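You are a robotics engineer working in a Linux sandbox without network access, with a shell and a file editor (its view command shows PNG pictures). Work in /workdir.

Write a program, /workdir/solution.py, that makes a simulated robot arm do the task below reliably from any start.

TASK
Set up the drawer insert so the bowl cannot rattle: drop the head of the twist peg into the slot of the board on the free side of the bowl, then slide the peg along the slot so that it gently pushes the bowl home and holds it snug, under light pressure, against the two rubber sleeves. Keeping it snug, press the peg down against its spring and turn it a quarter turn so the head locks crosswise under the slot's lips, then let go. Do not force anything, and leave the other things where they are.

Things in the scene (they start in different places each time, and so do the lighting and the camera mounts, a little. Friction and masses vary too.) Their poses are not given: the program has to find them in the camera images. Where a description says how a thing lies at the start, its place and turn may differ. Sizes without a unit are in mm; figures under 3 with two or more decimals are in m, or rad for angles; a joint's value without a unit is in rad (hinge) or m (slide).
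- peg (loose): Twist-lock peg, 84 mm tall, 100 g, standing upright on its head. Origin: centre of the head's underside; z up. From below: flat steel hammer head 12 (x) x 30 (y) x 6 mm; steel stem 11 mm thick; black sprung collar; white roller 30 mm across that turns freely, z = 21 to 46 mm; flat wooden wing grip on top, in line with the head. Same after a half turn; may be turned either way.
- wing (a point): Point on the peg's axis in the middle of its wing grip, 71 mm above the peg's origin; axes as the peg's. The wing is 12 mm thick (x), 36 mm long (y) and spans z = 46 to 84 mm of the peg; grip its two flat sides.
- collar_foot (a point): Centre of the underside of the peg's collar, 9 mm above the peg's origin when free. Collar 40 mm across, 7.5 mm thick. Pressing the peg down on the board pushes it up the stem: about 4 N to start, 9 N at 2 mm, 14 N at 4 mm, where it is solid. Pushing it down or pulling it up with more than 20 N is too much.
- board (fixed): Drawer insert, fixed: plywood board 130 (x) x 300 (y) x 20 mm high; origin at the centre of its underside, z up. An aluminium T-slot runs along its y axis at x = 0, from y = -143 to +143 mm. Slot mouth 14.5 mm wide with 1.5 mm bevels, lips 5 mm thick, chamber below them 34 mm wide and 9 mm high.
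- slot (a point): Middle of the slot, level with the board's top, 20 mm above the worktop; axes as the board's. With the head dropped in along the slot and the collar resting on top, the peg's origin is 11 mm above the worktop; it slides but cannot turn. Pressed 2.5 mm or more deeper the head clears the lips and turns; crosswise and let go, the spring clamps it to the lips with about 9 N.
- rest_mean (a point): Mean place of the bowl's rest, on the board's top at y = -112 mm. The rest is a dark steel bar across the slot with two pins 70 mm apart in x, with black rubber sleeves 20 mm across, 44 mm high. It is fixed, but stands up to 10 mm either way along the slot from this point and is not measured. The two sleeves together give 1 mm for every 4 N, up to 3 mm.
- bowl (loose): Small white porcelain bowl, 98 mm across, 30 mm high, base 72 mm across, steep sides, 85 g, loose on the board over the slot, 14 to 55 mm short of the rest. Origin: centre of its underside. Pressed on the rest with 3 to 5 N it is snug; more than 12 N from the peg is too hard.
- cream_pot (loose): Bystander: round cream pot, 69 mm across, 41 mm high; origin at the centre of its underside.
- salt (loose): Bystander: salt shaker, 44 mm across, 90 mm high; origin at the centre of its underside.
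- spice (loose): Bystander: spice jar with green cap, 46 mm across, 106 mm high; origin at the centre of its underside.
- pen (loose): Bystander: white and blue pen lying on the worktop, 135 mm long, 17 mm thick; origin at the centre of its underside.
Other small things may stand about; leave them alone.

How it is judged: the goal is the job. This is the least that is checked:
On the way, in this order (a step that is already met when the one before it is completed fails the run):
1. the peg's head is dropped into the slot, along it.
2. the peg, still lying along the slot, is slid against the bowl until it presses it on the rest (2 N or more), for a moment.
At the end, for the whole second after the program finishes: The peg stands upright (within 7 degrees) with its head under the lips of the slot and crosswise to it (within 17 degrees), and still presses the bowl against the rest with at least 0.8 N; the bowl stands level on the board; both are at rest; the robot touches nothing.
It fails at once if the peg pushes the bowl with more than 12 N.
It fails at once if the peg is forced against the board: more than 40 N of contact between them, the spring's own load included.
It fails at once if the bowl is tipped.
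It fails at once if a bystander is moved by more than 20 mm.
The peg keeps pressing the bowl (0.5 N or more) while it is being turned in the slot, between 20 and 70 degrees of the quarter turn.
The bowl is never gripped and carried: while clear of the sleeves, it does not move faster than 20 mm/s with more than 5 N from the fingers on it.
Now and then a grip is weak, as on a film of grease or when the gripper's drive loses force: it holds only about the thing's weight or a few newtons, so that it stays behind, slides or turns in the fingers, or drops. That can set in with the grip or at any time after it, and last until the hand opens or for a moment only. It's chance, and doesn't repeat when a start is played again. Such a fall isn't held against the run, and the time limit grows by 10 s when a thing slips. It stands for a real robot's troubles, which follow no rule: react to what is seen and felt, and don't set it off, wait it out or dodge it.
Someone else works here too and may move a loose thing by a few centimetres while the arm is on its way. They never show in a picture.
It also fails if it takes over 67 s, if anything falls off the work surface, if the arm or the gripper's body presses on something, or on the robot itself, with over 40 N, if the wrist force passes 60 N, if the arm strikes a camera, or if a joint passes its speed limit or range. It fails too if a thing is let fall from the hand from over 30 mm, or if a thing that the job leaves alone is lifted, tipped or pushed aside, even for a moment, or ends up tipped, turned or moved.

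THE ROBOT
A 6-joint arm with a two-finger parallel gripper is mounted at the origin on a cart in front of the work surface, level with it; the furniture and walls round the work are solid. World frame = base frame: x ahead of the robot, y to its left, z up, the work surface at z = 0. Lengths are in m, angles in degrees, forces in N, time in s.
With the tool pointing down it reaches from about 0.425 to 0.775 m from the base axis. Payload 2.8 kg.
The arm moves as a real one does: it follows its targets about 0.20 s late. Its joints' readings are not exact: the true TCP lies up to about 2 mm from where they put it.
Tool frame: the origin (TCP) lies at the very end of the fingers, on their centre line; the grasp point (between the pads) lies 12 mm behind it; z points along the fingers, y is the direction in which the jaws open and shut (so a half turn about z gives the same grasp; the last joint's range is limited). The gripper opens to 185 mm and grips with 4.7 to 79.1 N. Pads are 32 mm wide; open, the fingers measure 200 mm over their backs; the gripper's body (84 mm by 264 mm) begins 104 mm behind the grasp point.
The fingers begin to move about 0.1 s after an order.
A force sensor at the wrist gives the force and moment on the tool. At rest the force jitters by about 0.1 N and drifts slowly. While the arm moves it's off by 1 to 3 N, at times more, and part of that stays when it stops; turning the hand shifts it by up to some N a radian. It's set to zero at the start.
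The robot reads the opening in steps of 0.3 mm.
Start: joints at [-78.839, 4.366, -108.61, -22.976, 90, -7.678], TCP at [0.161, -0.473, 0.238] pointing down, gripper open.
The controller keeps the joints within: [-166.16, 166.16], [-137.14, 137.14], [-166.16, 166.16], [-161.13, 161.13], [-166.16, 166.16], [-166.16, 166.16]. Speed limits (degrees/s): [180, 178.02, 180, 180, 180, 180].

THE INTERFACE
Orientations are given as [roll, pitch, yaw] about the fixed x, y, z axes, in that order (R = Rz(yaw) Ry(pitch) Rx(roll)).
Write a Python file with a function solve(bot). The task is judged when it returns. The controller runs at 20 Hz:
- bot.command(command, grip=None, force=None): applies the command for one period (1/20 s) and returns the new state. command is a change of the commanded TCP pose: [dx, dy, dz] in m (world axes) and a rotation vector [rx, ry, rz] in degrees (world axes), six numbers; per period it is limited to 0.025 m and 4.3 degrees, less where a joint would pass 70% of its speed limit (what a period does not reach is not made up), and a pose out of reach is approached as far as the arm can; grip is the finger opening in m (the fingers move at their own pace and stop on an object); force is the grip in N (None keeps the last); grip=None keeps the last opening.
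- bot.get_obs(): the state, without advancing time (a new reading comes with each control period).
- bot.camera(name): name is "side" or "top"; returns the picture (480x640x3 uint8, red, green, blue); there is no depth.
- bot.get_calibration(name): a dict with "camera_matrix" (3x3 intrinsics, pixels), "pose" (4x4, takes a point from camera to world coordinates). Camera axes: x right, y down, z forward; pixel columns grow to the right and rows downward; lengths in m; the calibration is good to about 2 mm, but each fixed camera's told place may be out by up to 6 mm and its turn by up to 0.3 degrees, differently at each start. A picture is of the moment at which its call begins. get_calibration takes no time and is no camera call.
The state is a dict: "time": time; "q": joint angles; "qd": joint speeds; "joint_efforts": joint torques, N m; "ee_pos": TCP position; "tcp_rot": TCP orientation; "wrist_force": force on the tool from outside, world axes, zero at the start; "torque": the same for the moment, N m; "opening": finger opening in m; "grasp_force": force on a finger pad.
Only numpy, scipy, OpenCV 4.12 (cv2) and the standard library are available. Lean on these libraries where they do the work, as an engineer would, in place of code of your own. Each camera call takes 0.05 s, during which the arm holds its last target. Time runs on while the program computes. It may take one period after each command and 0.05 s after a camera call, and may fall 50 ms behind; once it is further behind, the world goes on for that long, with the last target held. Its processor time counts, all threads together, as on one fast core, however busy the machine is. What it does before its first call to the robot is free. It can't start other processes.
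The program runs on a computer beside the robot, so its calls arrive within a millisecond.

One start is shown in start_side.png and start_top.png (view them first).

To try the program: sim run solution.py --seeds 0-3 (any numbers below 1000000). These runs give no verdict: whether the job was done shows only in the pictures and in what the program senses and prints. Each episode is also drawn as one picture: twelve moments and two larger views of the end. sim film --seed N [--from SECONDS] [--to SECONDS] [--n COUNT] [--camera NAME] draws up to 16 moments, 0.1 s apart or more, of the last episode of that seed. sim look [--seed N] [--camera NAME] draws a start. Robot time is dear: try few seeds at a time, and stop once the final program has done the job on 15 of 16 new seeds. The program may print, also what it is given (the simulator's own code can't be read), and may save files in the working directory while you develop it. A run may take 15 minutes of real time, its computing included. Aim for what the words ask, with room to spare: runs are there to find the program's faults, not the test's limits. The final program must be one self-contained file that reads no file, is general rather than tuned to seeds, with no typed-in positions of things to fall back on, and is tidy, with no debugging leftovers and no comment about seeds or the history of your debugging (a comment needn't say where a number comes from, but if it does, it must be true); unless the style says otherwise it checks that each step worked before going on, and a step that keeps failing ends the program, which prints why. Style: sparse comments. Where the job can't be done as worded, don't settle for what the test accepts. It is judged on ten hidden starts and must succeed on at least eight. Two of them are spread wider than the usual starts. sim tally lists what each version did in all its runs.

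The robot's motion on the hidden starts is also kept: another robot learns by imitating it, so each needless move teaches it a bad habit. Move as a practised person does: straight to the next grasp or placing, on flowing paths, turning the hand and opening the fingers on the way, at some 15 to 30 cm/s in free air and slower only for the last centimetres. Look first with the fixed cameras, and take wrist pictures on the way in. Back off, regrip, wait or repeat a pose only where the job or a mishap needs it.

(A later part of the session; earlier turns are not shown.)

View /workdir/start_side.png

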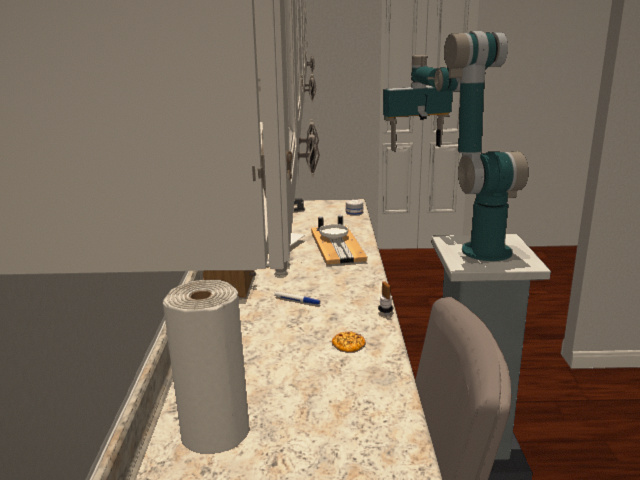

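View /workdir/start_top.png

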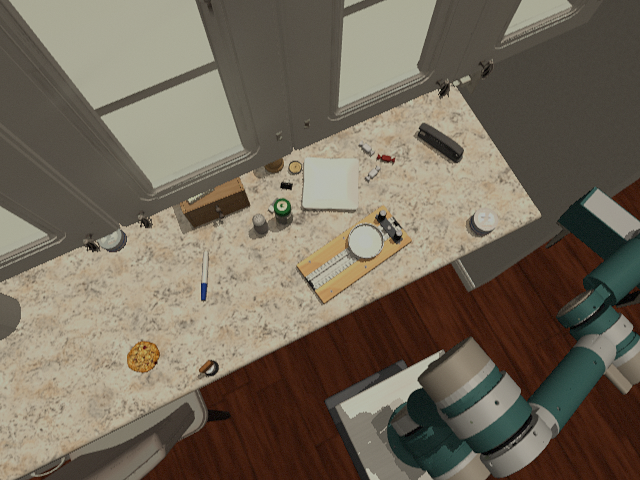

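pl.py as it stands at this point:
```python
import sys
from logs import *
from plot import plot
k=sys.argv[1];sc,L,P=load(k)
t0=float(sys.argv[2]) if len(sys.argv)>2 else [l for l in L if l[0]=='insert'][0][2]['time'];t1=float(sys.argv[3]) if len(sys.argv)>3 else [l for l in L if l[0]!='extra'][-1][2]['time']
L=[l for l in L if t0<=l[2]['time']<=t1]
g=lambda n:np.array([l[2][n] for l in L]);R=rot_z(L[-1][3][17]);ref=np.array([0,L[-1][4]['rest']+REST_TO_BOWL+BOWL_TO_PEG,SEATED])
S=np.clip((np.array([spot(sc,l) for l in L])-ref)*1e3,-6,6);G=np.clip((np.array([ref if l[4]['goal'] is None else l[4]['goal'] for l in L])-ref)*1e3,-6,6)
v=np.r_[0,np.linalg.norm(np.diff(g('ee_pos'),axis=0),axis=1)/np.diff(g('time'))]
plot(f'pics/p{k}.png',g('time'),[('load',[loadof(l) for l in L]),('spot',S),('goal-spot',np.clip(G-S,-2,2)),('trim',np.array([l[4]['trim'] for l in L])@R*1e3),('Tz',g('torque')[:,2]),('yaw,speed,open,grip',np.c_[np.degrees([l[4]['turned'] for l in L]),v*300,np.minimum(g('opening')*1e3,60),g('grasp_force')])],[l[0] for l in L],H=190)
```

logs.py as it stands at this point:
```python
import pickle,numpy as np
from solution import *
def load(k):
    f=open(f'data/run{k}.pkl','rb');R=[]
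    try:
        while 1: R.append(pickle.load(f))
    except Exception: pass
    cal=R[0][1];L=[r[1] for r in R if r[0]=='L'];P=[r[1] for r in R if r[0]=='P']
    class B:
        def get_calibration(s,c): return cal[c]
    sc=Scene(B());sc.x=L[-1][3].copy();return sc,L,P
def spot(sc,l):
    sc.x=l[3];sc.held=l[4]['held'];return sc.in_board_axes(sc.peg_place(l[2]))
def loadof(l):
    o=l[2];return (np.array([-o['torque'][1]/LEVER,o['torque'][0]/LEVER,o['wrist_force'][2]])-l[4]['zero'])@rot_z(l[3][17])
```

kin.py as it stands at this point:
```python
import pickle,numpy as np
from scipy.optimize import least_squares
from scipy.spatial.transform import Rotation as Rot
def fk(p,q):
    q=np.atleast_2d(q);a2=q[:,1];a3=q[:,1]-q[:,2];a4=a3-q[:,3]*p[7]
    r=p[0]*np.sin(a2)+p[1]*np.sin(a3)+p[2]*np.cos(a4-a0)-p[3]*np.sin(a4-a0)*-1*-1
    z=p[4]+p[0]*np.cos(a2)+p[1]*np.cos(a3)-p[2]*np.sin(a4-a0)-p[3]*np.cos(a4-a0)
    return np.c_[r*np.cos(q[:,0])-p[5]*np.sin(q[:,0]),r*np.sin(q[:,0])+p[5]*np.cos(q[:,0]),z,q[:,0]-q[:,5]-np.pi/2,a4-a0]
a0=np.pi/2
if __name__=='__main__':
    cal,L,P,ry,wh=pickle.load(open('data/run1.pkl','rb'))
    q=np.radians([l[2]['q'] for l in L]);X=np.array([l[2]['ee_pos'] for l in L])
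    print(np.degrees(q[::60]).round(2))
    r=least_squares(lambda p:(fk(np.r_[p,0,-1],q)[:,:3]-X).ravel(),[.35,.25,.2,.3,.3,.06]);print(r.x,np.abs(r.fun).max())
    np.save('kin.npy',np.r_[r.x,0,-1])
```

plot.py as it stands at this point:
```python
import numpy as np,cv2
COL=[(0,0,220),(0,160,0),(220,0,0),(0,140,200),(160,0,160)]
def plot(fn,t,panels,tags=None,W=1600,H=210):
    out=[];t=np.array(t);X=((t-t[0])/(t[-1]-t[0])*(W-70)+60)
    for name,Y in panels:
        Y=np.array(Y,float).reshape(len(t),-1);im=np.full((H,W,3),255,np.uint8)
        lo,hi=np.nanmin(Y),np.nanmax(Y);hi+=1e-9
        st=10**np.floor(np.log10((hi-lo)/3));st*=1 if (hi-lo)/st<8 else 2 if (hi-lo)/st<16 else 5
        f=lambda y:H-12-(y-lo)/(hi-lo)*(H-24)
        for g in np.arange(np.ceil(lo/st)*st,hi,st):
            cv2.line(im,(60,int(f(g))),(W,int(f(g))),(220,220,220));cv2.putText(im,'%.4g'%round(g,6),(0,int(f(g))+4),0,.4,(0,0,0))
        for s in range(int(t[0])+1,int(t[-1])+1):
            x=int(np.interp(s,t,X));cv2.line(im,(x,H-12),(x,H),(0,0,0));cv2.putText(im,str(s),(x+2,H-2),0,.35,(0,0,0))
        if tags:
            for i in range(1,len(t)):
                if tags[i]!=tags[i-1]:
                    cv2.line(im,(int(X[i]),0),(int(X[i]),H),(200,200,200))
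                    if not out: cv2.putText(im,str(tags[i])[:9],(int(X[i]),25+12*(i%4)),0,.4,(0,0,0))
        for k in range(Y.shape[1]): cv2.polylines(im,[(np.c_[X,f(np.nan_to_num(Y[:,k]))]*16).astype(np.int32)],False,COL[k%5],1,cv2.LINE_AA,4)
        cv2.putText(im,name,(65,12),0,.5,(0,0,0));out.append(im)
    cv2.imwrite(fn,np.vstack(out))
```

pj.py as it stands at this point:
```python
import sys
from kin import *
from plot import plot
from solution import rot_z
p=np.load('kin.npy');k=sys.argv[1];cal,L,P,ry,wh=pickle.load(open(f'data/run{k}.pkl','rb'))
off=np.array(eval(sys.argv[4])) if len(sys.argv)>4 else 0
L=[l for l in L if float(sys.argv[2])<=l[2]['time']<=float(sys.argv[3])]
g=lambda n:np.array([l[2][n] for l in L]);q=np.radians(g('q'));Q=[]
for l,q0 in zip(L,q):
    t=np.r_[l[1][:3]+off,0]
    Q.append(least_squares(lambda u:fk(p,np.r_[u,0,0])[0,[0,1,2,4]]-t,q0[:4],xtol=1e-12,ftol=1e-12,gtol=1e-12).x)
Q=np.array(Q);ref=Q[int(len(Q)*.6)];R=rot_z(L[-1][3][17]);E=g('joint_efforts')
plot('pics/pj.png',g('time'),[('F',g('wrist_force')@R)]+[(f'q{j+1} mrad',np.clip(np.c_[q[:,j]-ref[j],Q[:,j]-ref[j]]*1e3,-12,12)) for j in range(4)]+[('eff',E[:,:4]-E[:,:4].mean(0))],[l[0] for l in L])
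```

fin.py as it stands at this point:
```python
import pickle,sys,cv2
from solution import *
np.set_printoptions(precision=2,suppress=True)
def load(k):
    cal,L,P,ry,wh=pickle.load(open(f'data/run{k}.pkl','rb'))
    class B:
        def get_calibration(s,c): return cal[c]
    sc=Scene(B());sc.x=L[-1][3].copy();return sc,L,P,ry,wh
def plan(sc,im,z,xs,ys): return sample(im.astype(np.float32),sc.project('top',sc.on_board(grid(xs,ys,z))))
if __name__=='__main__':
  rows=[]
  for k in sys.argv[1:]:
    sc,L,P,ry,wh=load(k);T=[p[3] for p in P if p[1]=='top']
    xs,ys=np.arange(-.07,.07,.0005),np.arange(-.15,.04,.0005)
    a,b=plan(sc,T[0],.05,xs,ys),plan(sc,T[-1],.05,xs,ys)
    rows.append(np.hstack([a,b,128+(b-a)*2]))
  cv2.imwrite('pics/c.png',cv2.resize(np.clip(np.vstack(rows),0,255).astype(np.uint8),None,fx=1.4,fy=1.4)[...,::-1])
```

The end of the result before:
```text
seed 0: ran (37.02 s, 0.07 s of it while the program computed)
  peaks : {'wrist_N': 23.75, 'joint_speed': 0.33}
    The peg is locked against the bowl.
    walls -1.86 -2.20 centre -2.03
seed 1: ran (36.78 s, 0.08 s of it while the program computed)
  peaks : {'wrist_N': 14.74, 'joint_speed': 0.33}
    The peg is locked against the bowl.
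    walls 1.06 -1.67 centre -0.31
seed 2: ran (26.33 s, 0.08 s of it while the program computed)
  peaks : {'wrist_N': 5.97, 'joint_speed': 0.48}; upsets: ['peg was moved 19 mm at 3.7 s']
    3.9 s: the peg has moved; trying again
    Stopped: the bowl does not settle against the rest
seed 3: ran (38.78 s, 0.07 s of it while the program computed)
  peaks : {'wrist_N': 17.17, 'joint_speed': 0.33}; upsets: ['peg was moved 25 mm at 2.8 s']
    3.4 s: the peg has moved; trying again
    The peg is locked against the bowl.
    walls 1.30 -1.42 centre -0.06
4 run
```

```bash
cd /workdir; for k in 0 1 2 3; do python3 pl.py $k; done
```

View /workdir/pics/p1.png

View /workdir/pics/p2.png

View /workdir/pics/p0.png

View /workdir/pics/p3.png

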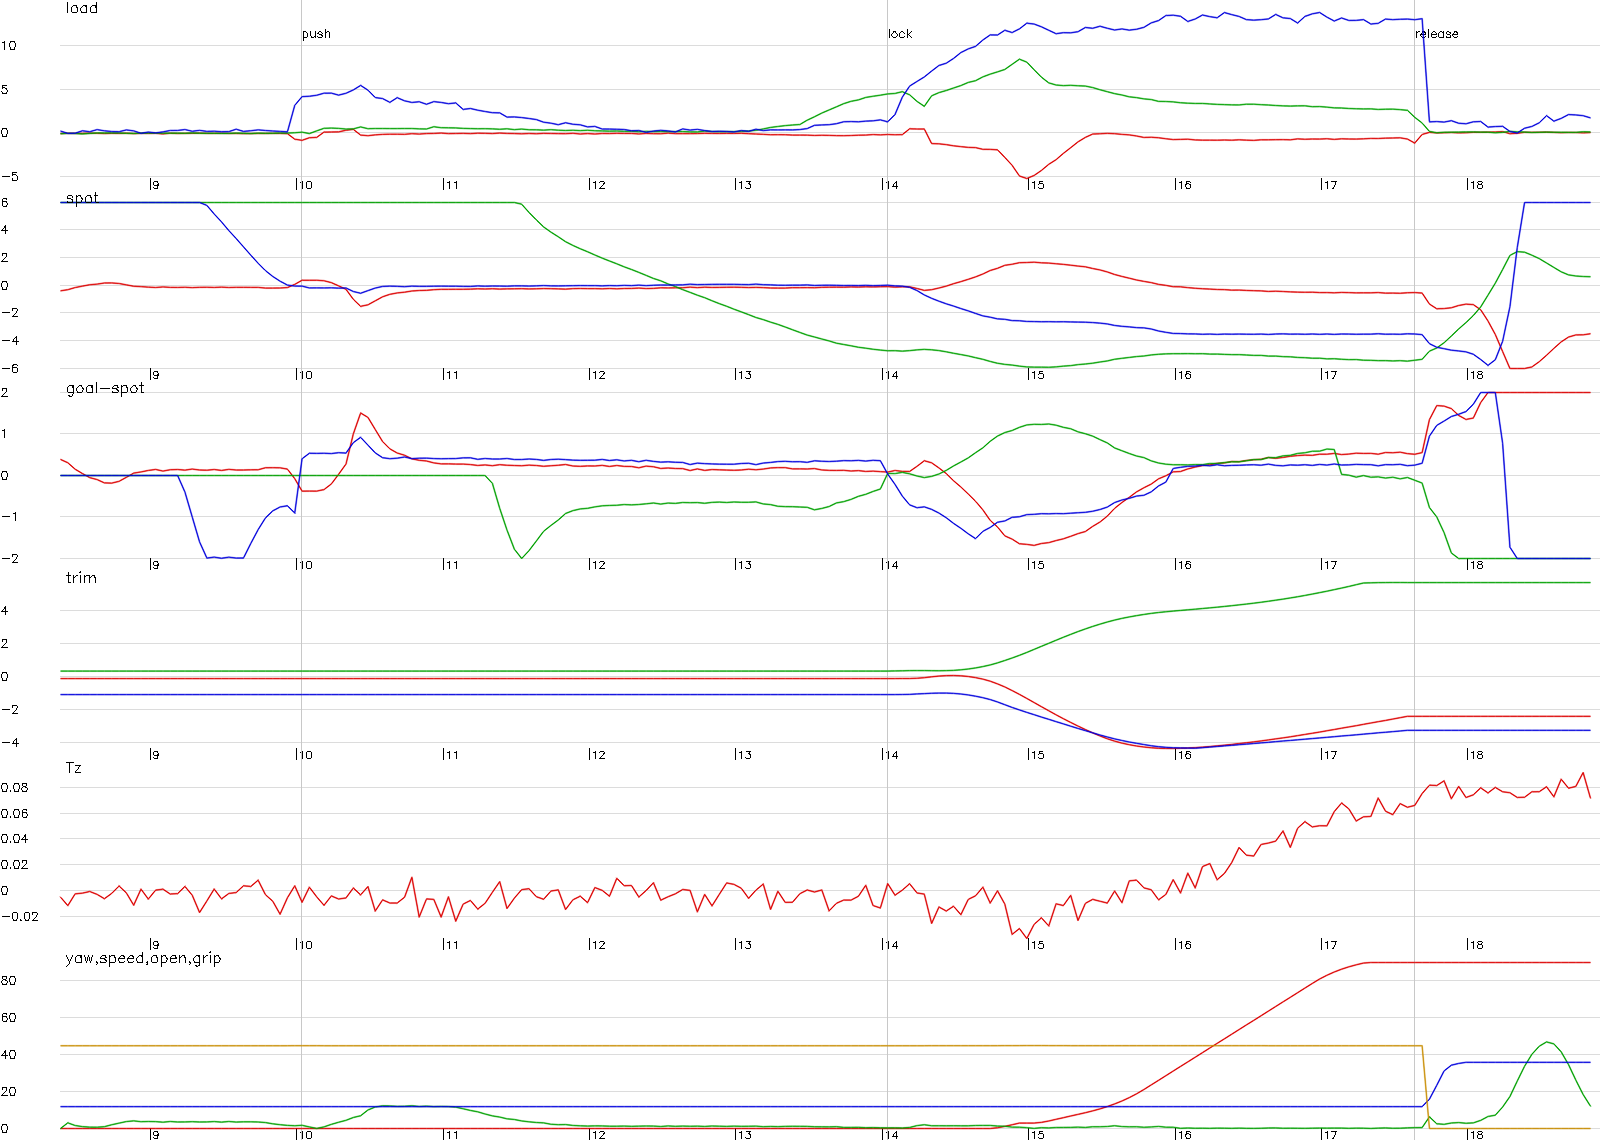

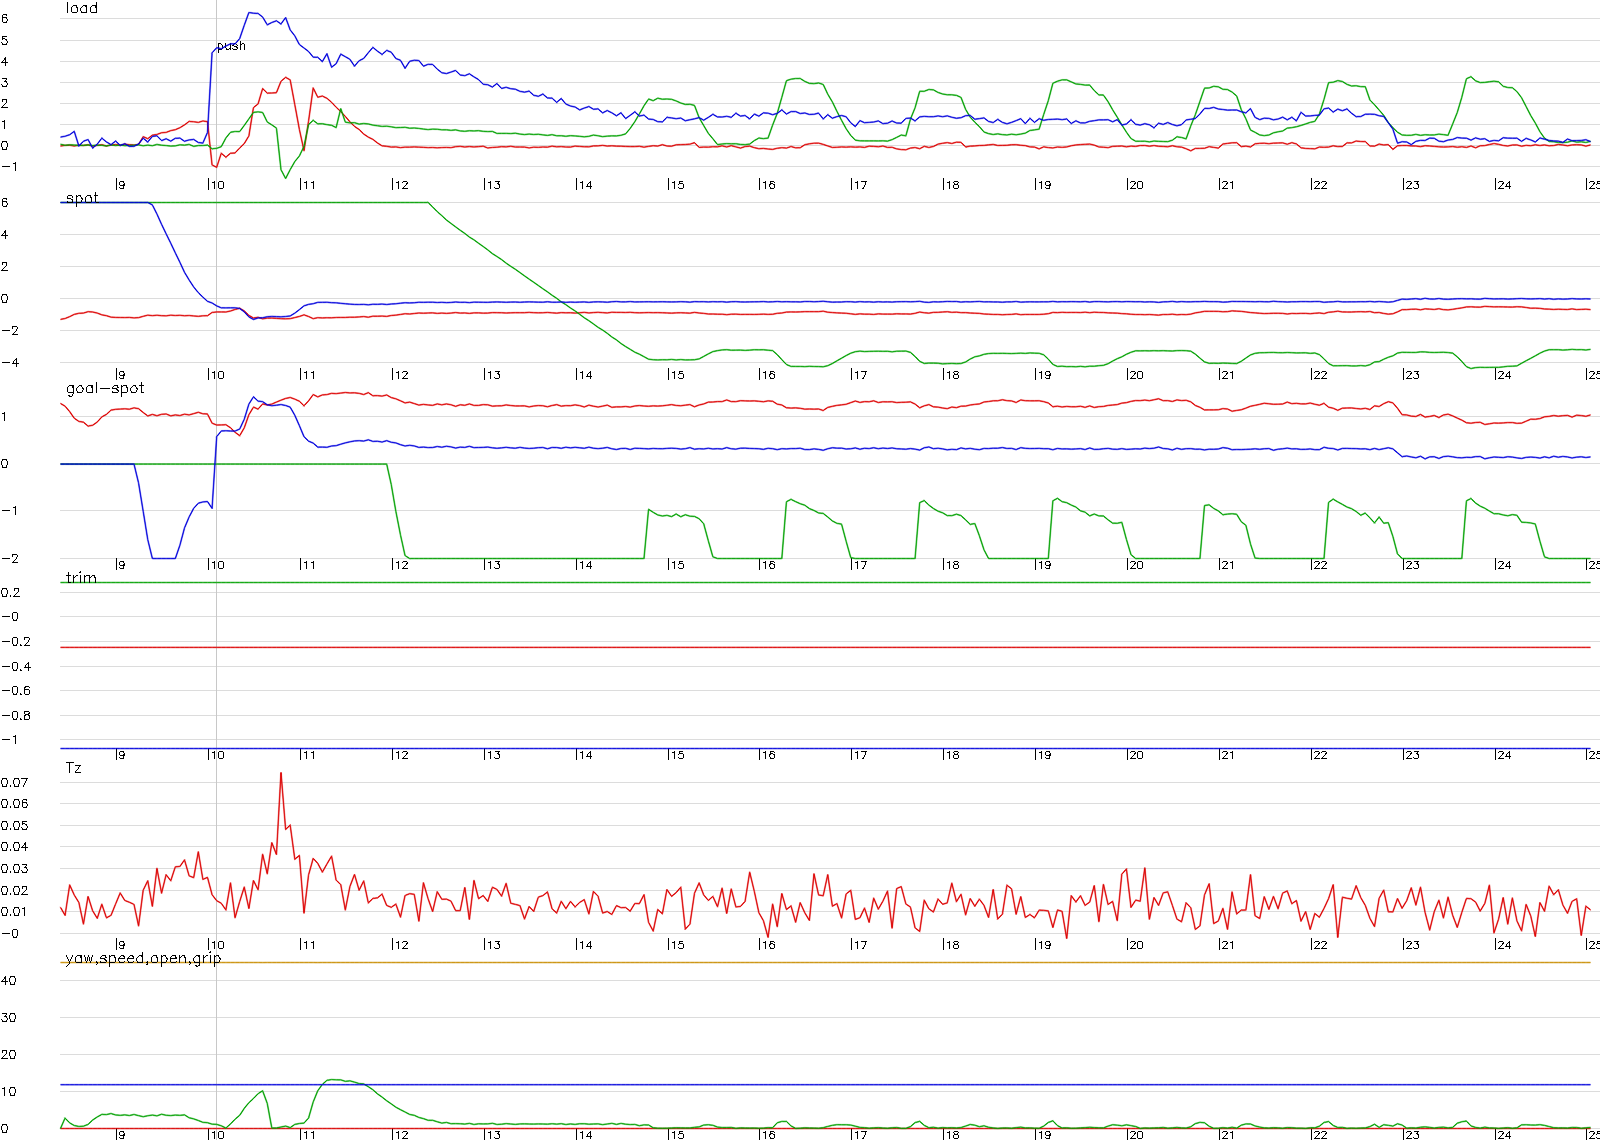

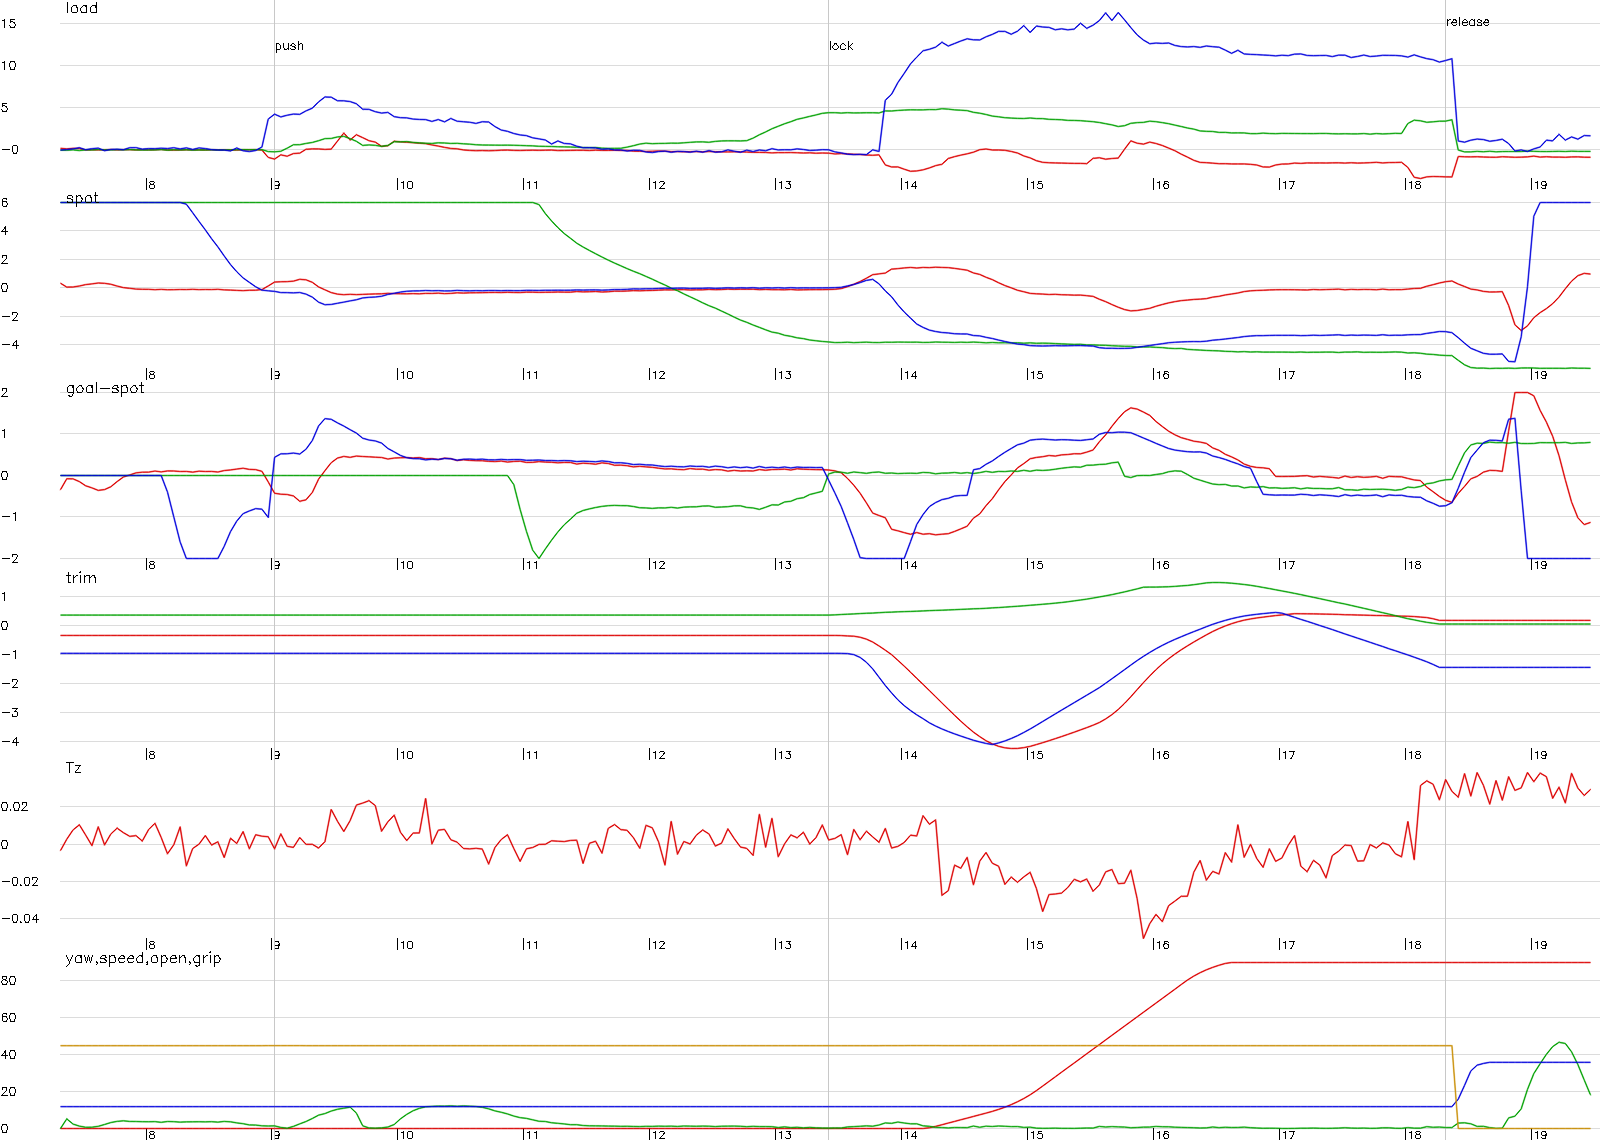

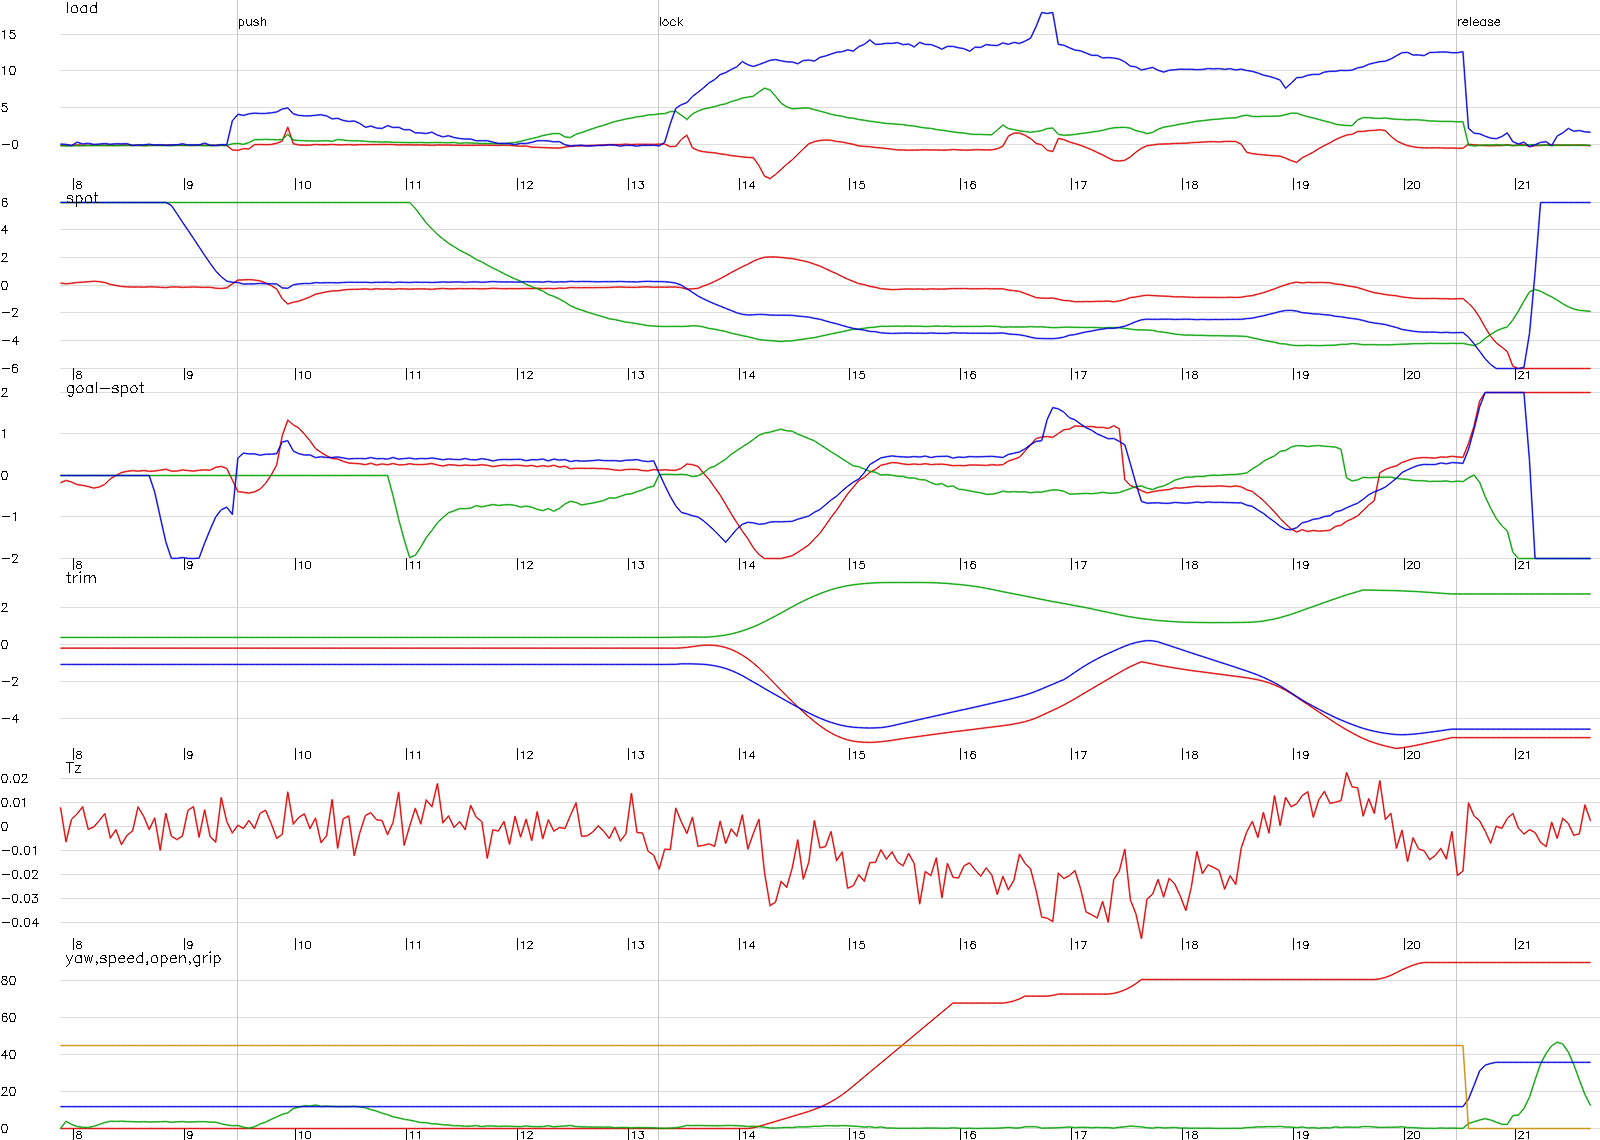

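```bash
cd /workdir; cat > pj.py <<'E'
import sys
from logs import *
from kin import fk,least_squares
from plot import plot
np.set_printoptions(precision=4,suppress=True,linewidth=200)
sc,L,P=load(1);q=np.radians([l[2]['q'] for l in L]);X=np.array([l[2]['ee_pos'] for l in L]);ok=abs(q[:,4]-np.pi/2)<2e-4
r=least_squares(lambda p:(fk(np.r_[p,0,-1],q[ok])[:,:3]-X[ok]).ravel(),[.35,.25,.2,.3,.3,.06]);print(r.x,np.abs(r.fun).max());p=np.r_[r.x,0,-1]
k=sys.argv[1];sc,L,P=load(k);print(L[0][1],L[0][2]['ee_pos'])
off=np.array([.0001,-.0005,.0008])
L=[l for l in L if float(sys.argv[2])<=l[2]['time']<=float(sys.argv[3])]
g=lambda n:np.array([l[2][n] for l in L]);q=np.radians(g('q'));Q=[]
for l,q0 in zip(L,q):
    t=np.r_[l[1][:3]+off,0]
    Q.append(least_squares(lambda u:fk(p,np.r_[u,0,0])[0,[0,1,2,4]]-t,q0[:4],xtol=1e-12,ftol=1e-12,gtol=1e-12).x)
Q=np.array(Q)
if len(L[0])>5 or 'play' in L[0][4]: Q=Q+np.array([l[4]['play'] for l in L])
ref=q[int(len(Q)*.6)];R=rot_z(L[-1][3][17]);E=g('joint_efforts');E=E-E[int(len(Q)*.6)]
plot('pics/pj.png',g('time'),[('F',[loadof(l) for l in L])]+[(f'q{j+1} mrad, cmd, effort',np.clip(np.c_[(q[:,j]-ref[j])*1e3,(Q[:,j]-ref[j])*1e3,E[:,j]],-20,20)) for j in range(4)]+[('q5',np.c_[(q[:,4]-np.pi/2)*1e3,E[:,4]])],[l[0] for l in L],H=230)
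E
python3 pj.py 3 8.5 21.5
python3 - <<'E'
from logs import *
np.set_printoptions(precision=2,suppress=True,linewidth=200)
sc,L,P=load(2)
for l in L[70:190:3]:
    o=l[2];print(l[0],'%.2f'%o['time'],l[1][:3]*1e3,(o['ee_pos']-l[1][:3])*1e3,'%.1f %.1f'%(np.degrees(l[1][3]),o['tcp_rot'][2]-90),l[3][18:21]*1e3, '%.0f'%(np.hypot(*l[1][:2])*1e3))
E
```

View /workdir/pics/pj.png

```text
[0.3639 0.2775 0.2123 0.2797 0.2636 0.0668] 6.277141276712916e-05
[ 0.1622 -0.4721  0.2376 -2.8118] [ 0.1614 -0.4727  0.2377]
reach 3.73 [419.05 326.25 135.14] [ 14.39 -52.2    5.78] -98.0 -101.7 [383.74 406.48   0.  ] 531
reach 3.88 [402.6  364.47 131.15] [ 17.75 -51.06   5.65] -95.1 -98.8 [383.74 406.48   0.  ] 543
reach 4.18 [396.41 397.82 109.15] [  2.1  -27.01  19.62] -92.9 -94.5 [400.08 398.77   0.  ] 562
reach 4.38 [400.01 399.08  89.61] [-3.8  -6.45 19.58] -93.0 -93.1 [400.69 399.18   0.  ] 565
reach 4.53 [400.28 399.31  79.06] [-1.02 -1.78 17.12] -93.0 -93.0 [400.69 399.18   0.  ] 565
reach 4.73 [399.95 396.22  64.35] [ 2.01  3.44 17.93] -93.0 -93.0 [400.16 395.03   0.  ] 563
reach 4.88 [399.74 394.64  57.69] [-0.32  3.05 11.41] -93.0 -93.0 [400.16 395.03   0.  ] 562
reach 5.08 [399.74 394.64  56.5 ] [-1.01  0.77  2.84] -93.0 -92.9 [400.65 395.21   0.  ] 562
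close 5.23 [399.74 394.64  56.5 ] [-0.19  0.18  1.53] -93.0 -93.0 [400.65 395.21   0.  ] 562
close 5.38 [399.74 394.64  56.5 ] [ 0.15 -0.14  1.32] -93.0 -93.0 [400.65 395.21   0.  ] 562
close 5.53 [399.74 394.64  56.5 ] [ 0.17 -0.33  1.07] -93.0 -93.0 [400.65 395.21   0.  ] 562
carry 5.68 [399.74 394.64  59.  ] [ 0.17 -0.33 -1.45] -93.0 -93.0 [  0.     0.25 -60.21] 562
carry 5.83 [399.74 394.64  69.5 ] [ -0.44  -0.83 -11.9 ] -93.0 -93.0 [  0.     0.25 -60.21] 562
carry 5.98 [399.74 394.64  86.75] [ -3.03  -2.84 -22.85] -92.5 -93.0 [  0.     0.25 -60.21] 562
carry 6.13 [402.37 385.77 100.25] [ -3.56   6.95 -18.91] -89.5 -92.4 [  0.     0.25 -60.21] 557
carry 6.28 [410.33 358.15 104.5 ] [-7.82 28.18 -7.93] -83.4 -89.7 [  0.     0.25 -60.21] 545
carry 6.43 [420.9  319.06 104.5 ] [-9.36 46.2   1.23] -75.7 -84.4 [  0.     0.25 -60.21] 528
carry 6.58 [430.96 278.29 104.5 ] [-11.37  50.69   1.  ] -67.8 -77.5 [  0.     0.25 -60.21] 513
carry 6.73 [440.35 237.35 104.5 ] [-10.55  52.02   1.31] -59.9 -69.8 [  0.     0.25 -60.21] 500
carry 6.88 [449.36 196.33 104.5 ] [-9.96 52.31  1.35] -52.0 -62.0 [  0.     0.25 -60.21] 490
carry 7.03 [458.27 155.29 104.5 ] [-9.69 52.38  1.37] -44.0 -54.1 [  0.     0.25 -60.21] 484
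carry 7.18 [467.29 114.27 104.5 ] [-9.82 52.37  1.32] -36.1 -46.2 [  0.     0.25 -60.21] 481
carry 7.38 [478.32  63.6  104.5 ] [-9.1  49.33  1.32] -26.5 -36.0 [  0.     0.34 -60.33] 483
carry 7.53 [486.73  23.   104.5 ] [-10.28  52.88   1.3 ] -19.1 -28.7 [  0.     0.34 -60.33] 487
carry 7.73 [491.6    0.49 100.33] [-6.03 27.64  6.14] -14.6 -20.3 [ -0.03   0.58 -60.63] 492
carry 7.88 [492.07  -1.61  93.23] [-3.9  11.36  9.68] -14.1 -16.7 [ -0.03   0.58 -60.63] 492
carry 8.08 [491.94  -1.68  84.44] [ 1.11  3.22 12.32] -14.1 -15.0 [ -0.02   0.55 -60.65] 492
carry 8.23 [491.88  -1.67  81.81] [0.73 2.55 6.78] -14.1 -14.6 [ -0.02   0.55 -60.65] 492
insert 8.43 [491.97  -1.63  81.73] [-0.4   2.43  1.67] -14.1 -14.5 [ -0.05   0.53 -60.62] 492
insert 8.58 [491.97  -1.63  81.13] [-0.16  2.29  1.91] -14.1 -14.6 [ -0.05   0.53 -60.62] 492
insert 8.73 [491.97  -1.63  79.33] [-0.12  2.2   3.07] -14.1 -14.6 [ -0.05   0.53 -60.62] 492
insert 8.88 [491.97  -1.63  77.53] [-0.32  2.17  3.1 ] -14.1 -14.6 [ -0.05   0.53 -60.62] 492
insert 9.03 [491.97  -1.63  75.73] [-0.41  2.18  3.02] -14.1 -14.6 [ -0.05   0.53 -60.62] 492
insert 9.18 [491.97  -1.63  73.93] [-0.43  2.18  3.  ] -14.1 -14.6 [ -0.05   0.53 -60.62] 492
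insert 9.33 [491.97  -1.63  72.13] [-0.29  2.15  3.12] -14.1 -14.6 [ -0.05   0.53 -60.62] 492
insert 9.48 [491.97  -1.63  70.33] [-0.32  2.15  3.11] -14.1 -14.6 [ -0.05   0.53 -60.62] 492
insert 9.63 [491.97  -1.63  68.53] [-0.31  2.15  3.13] -14.1 -14.6 [ -0.05   0.53 -60.62] 492
insert 9.78 [491.97  -1.63  67.78] [-0.31  2.14  2.19] -14.1 -14.6 [ -0.05   0.53 -60.62] 492
insert 9.93 [491.98  -1.64  67.03] [-0.33  2.15  1.87] -14.1 -14.6 [ -0.05   0.53 -60.62] 492
push 10.08 [491.92  -1.88  67.87] [-0.07  2.38  0.49] -14.1 -14.6 [ -0.05   0.53 -60.62] 492
```

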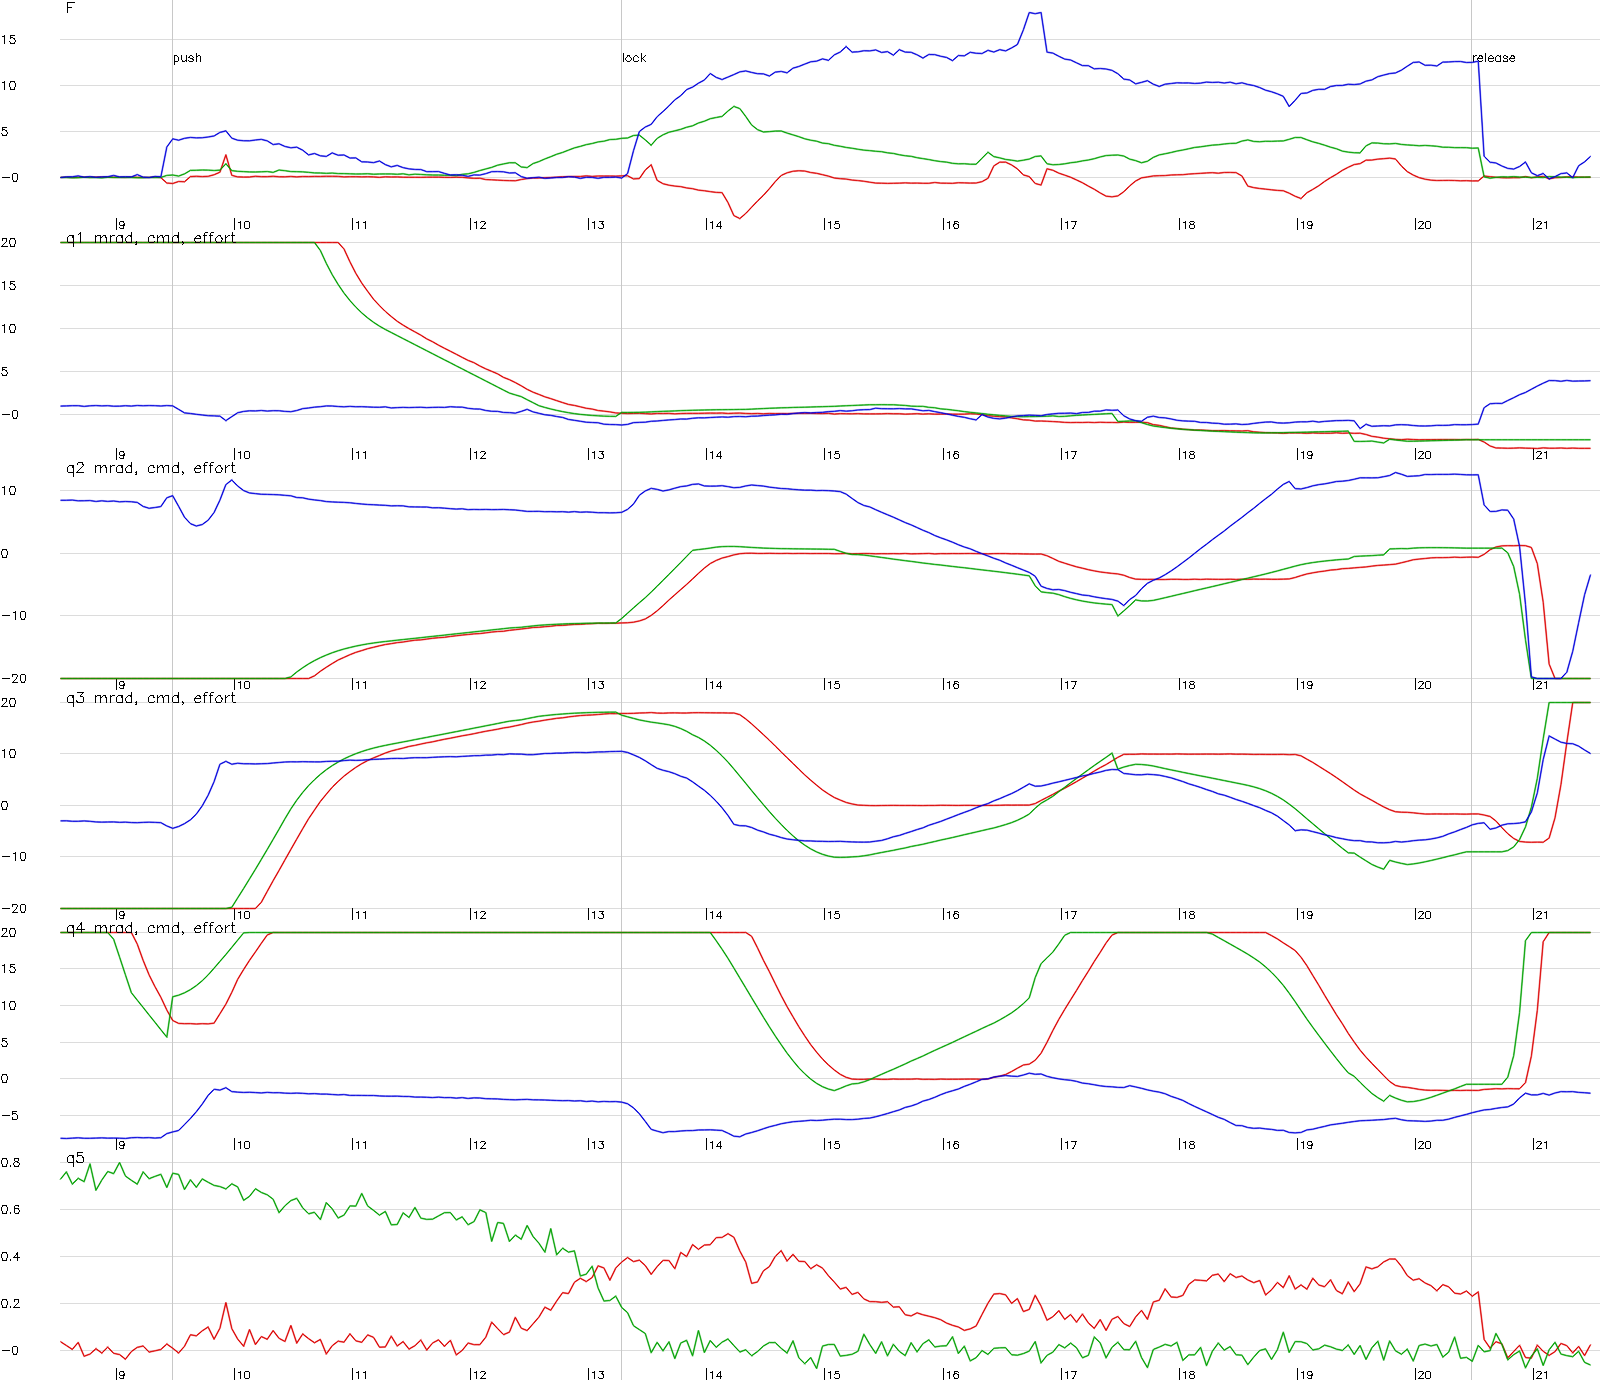

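```bash
cd /workdir; cat > fin.py <<'E'
import sys
from logs import *
np.set_printoptions(precision=2,suppress=True)
def plan(sc,im,z,xs,ys): return sample(im.astype(np.float32),sc.project('top',sc.on_board(grid(xs,ys,z))))
rows=[]
for k in sys.argv[1:]:
    sc,L,P=load(k);T=[p[3].astype(np.float32) for p in P if p[1]=='top' and p[0]=='extra']
    if len(T)<4: continue
    ry=L[-1][4]['rest'];cy=ry+REST_TO_BOWL
    xs,ys=np.arange(-.07,.07,.0005),np.arange(-.07,.11,.0005)+cy
    a,b=plan(sc,(T[0]+T[1])/2,.05,xs,ys),plan(sc,(T[2]+T[3])/2,.05,xs,ys)
    G=grid(xs,ys);dx,dy=G[...,0],G[...,1]-cy;r=np.hypot(dx,dy);ang=np.degrees(np.arctan2(abs(dx),-dy))
    m=(r>.040)&(r<.054)&((ang<22)|((ang>55)&(ang<150)))
    A,B=[cv2.GaussianBlur(i,(0,0),3) for i in (a,b)]
    f=lambda s:(cv2.warpAffine(B,np.float32([[1,0,0],[0,1,0]]),B.shape[1::-1])[m] if 0 else np.stack([__import__('scipy.ndimage').ndimage.shift(B[...,c],(-s[0],-s[1],),order=1) for c in range(3)],-1)[m]-A[m]).ravel()
    s=least_squares(f,[0.1,1.1],loss='cauchy',f_scale=6,diff_step=1e-2).x*.5
    print(k,'bowl sprang back (x,y) mm',s,'-> %.1f N'%(s[1]*4))
    rows.append(np.hstack([a,b,128+(b-a)*2]))
cv2.imwrite('pics/c.png',np.clip(np.vstack(rows),0,255).astype(np.uint8)[...,::-1])
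E
python3 fin.py 0 1 3
```

View /workdir/pics/c.png

```text
0 bowl sprang back (x,y) mm [-0.56  1.11] -> 4.4 N
1 bowl sprang back (x,y) mm [-0.44  0.77] -> 3.1 N
3 bowl sprang back (x,y) mm [0.03 1.22] -> 4.9 N
```

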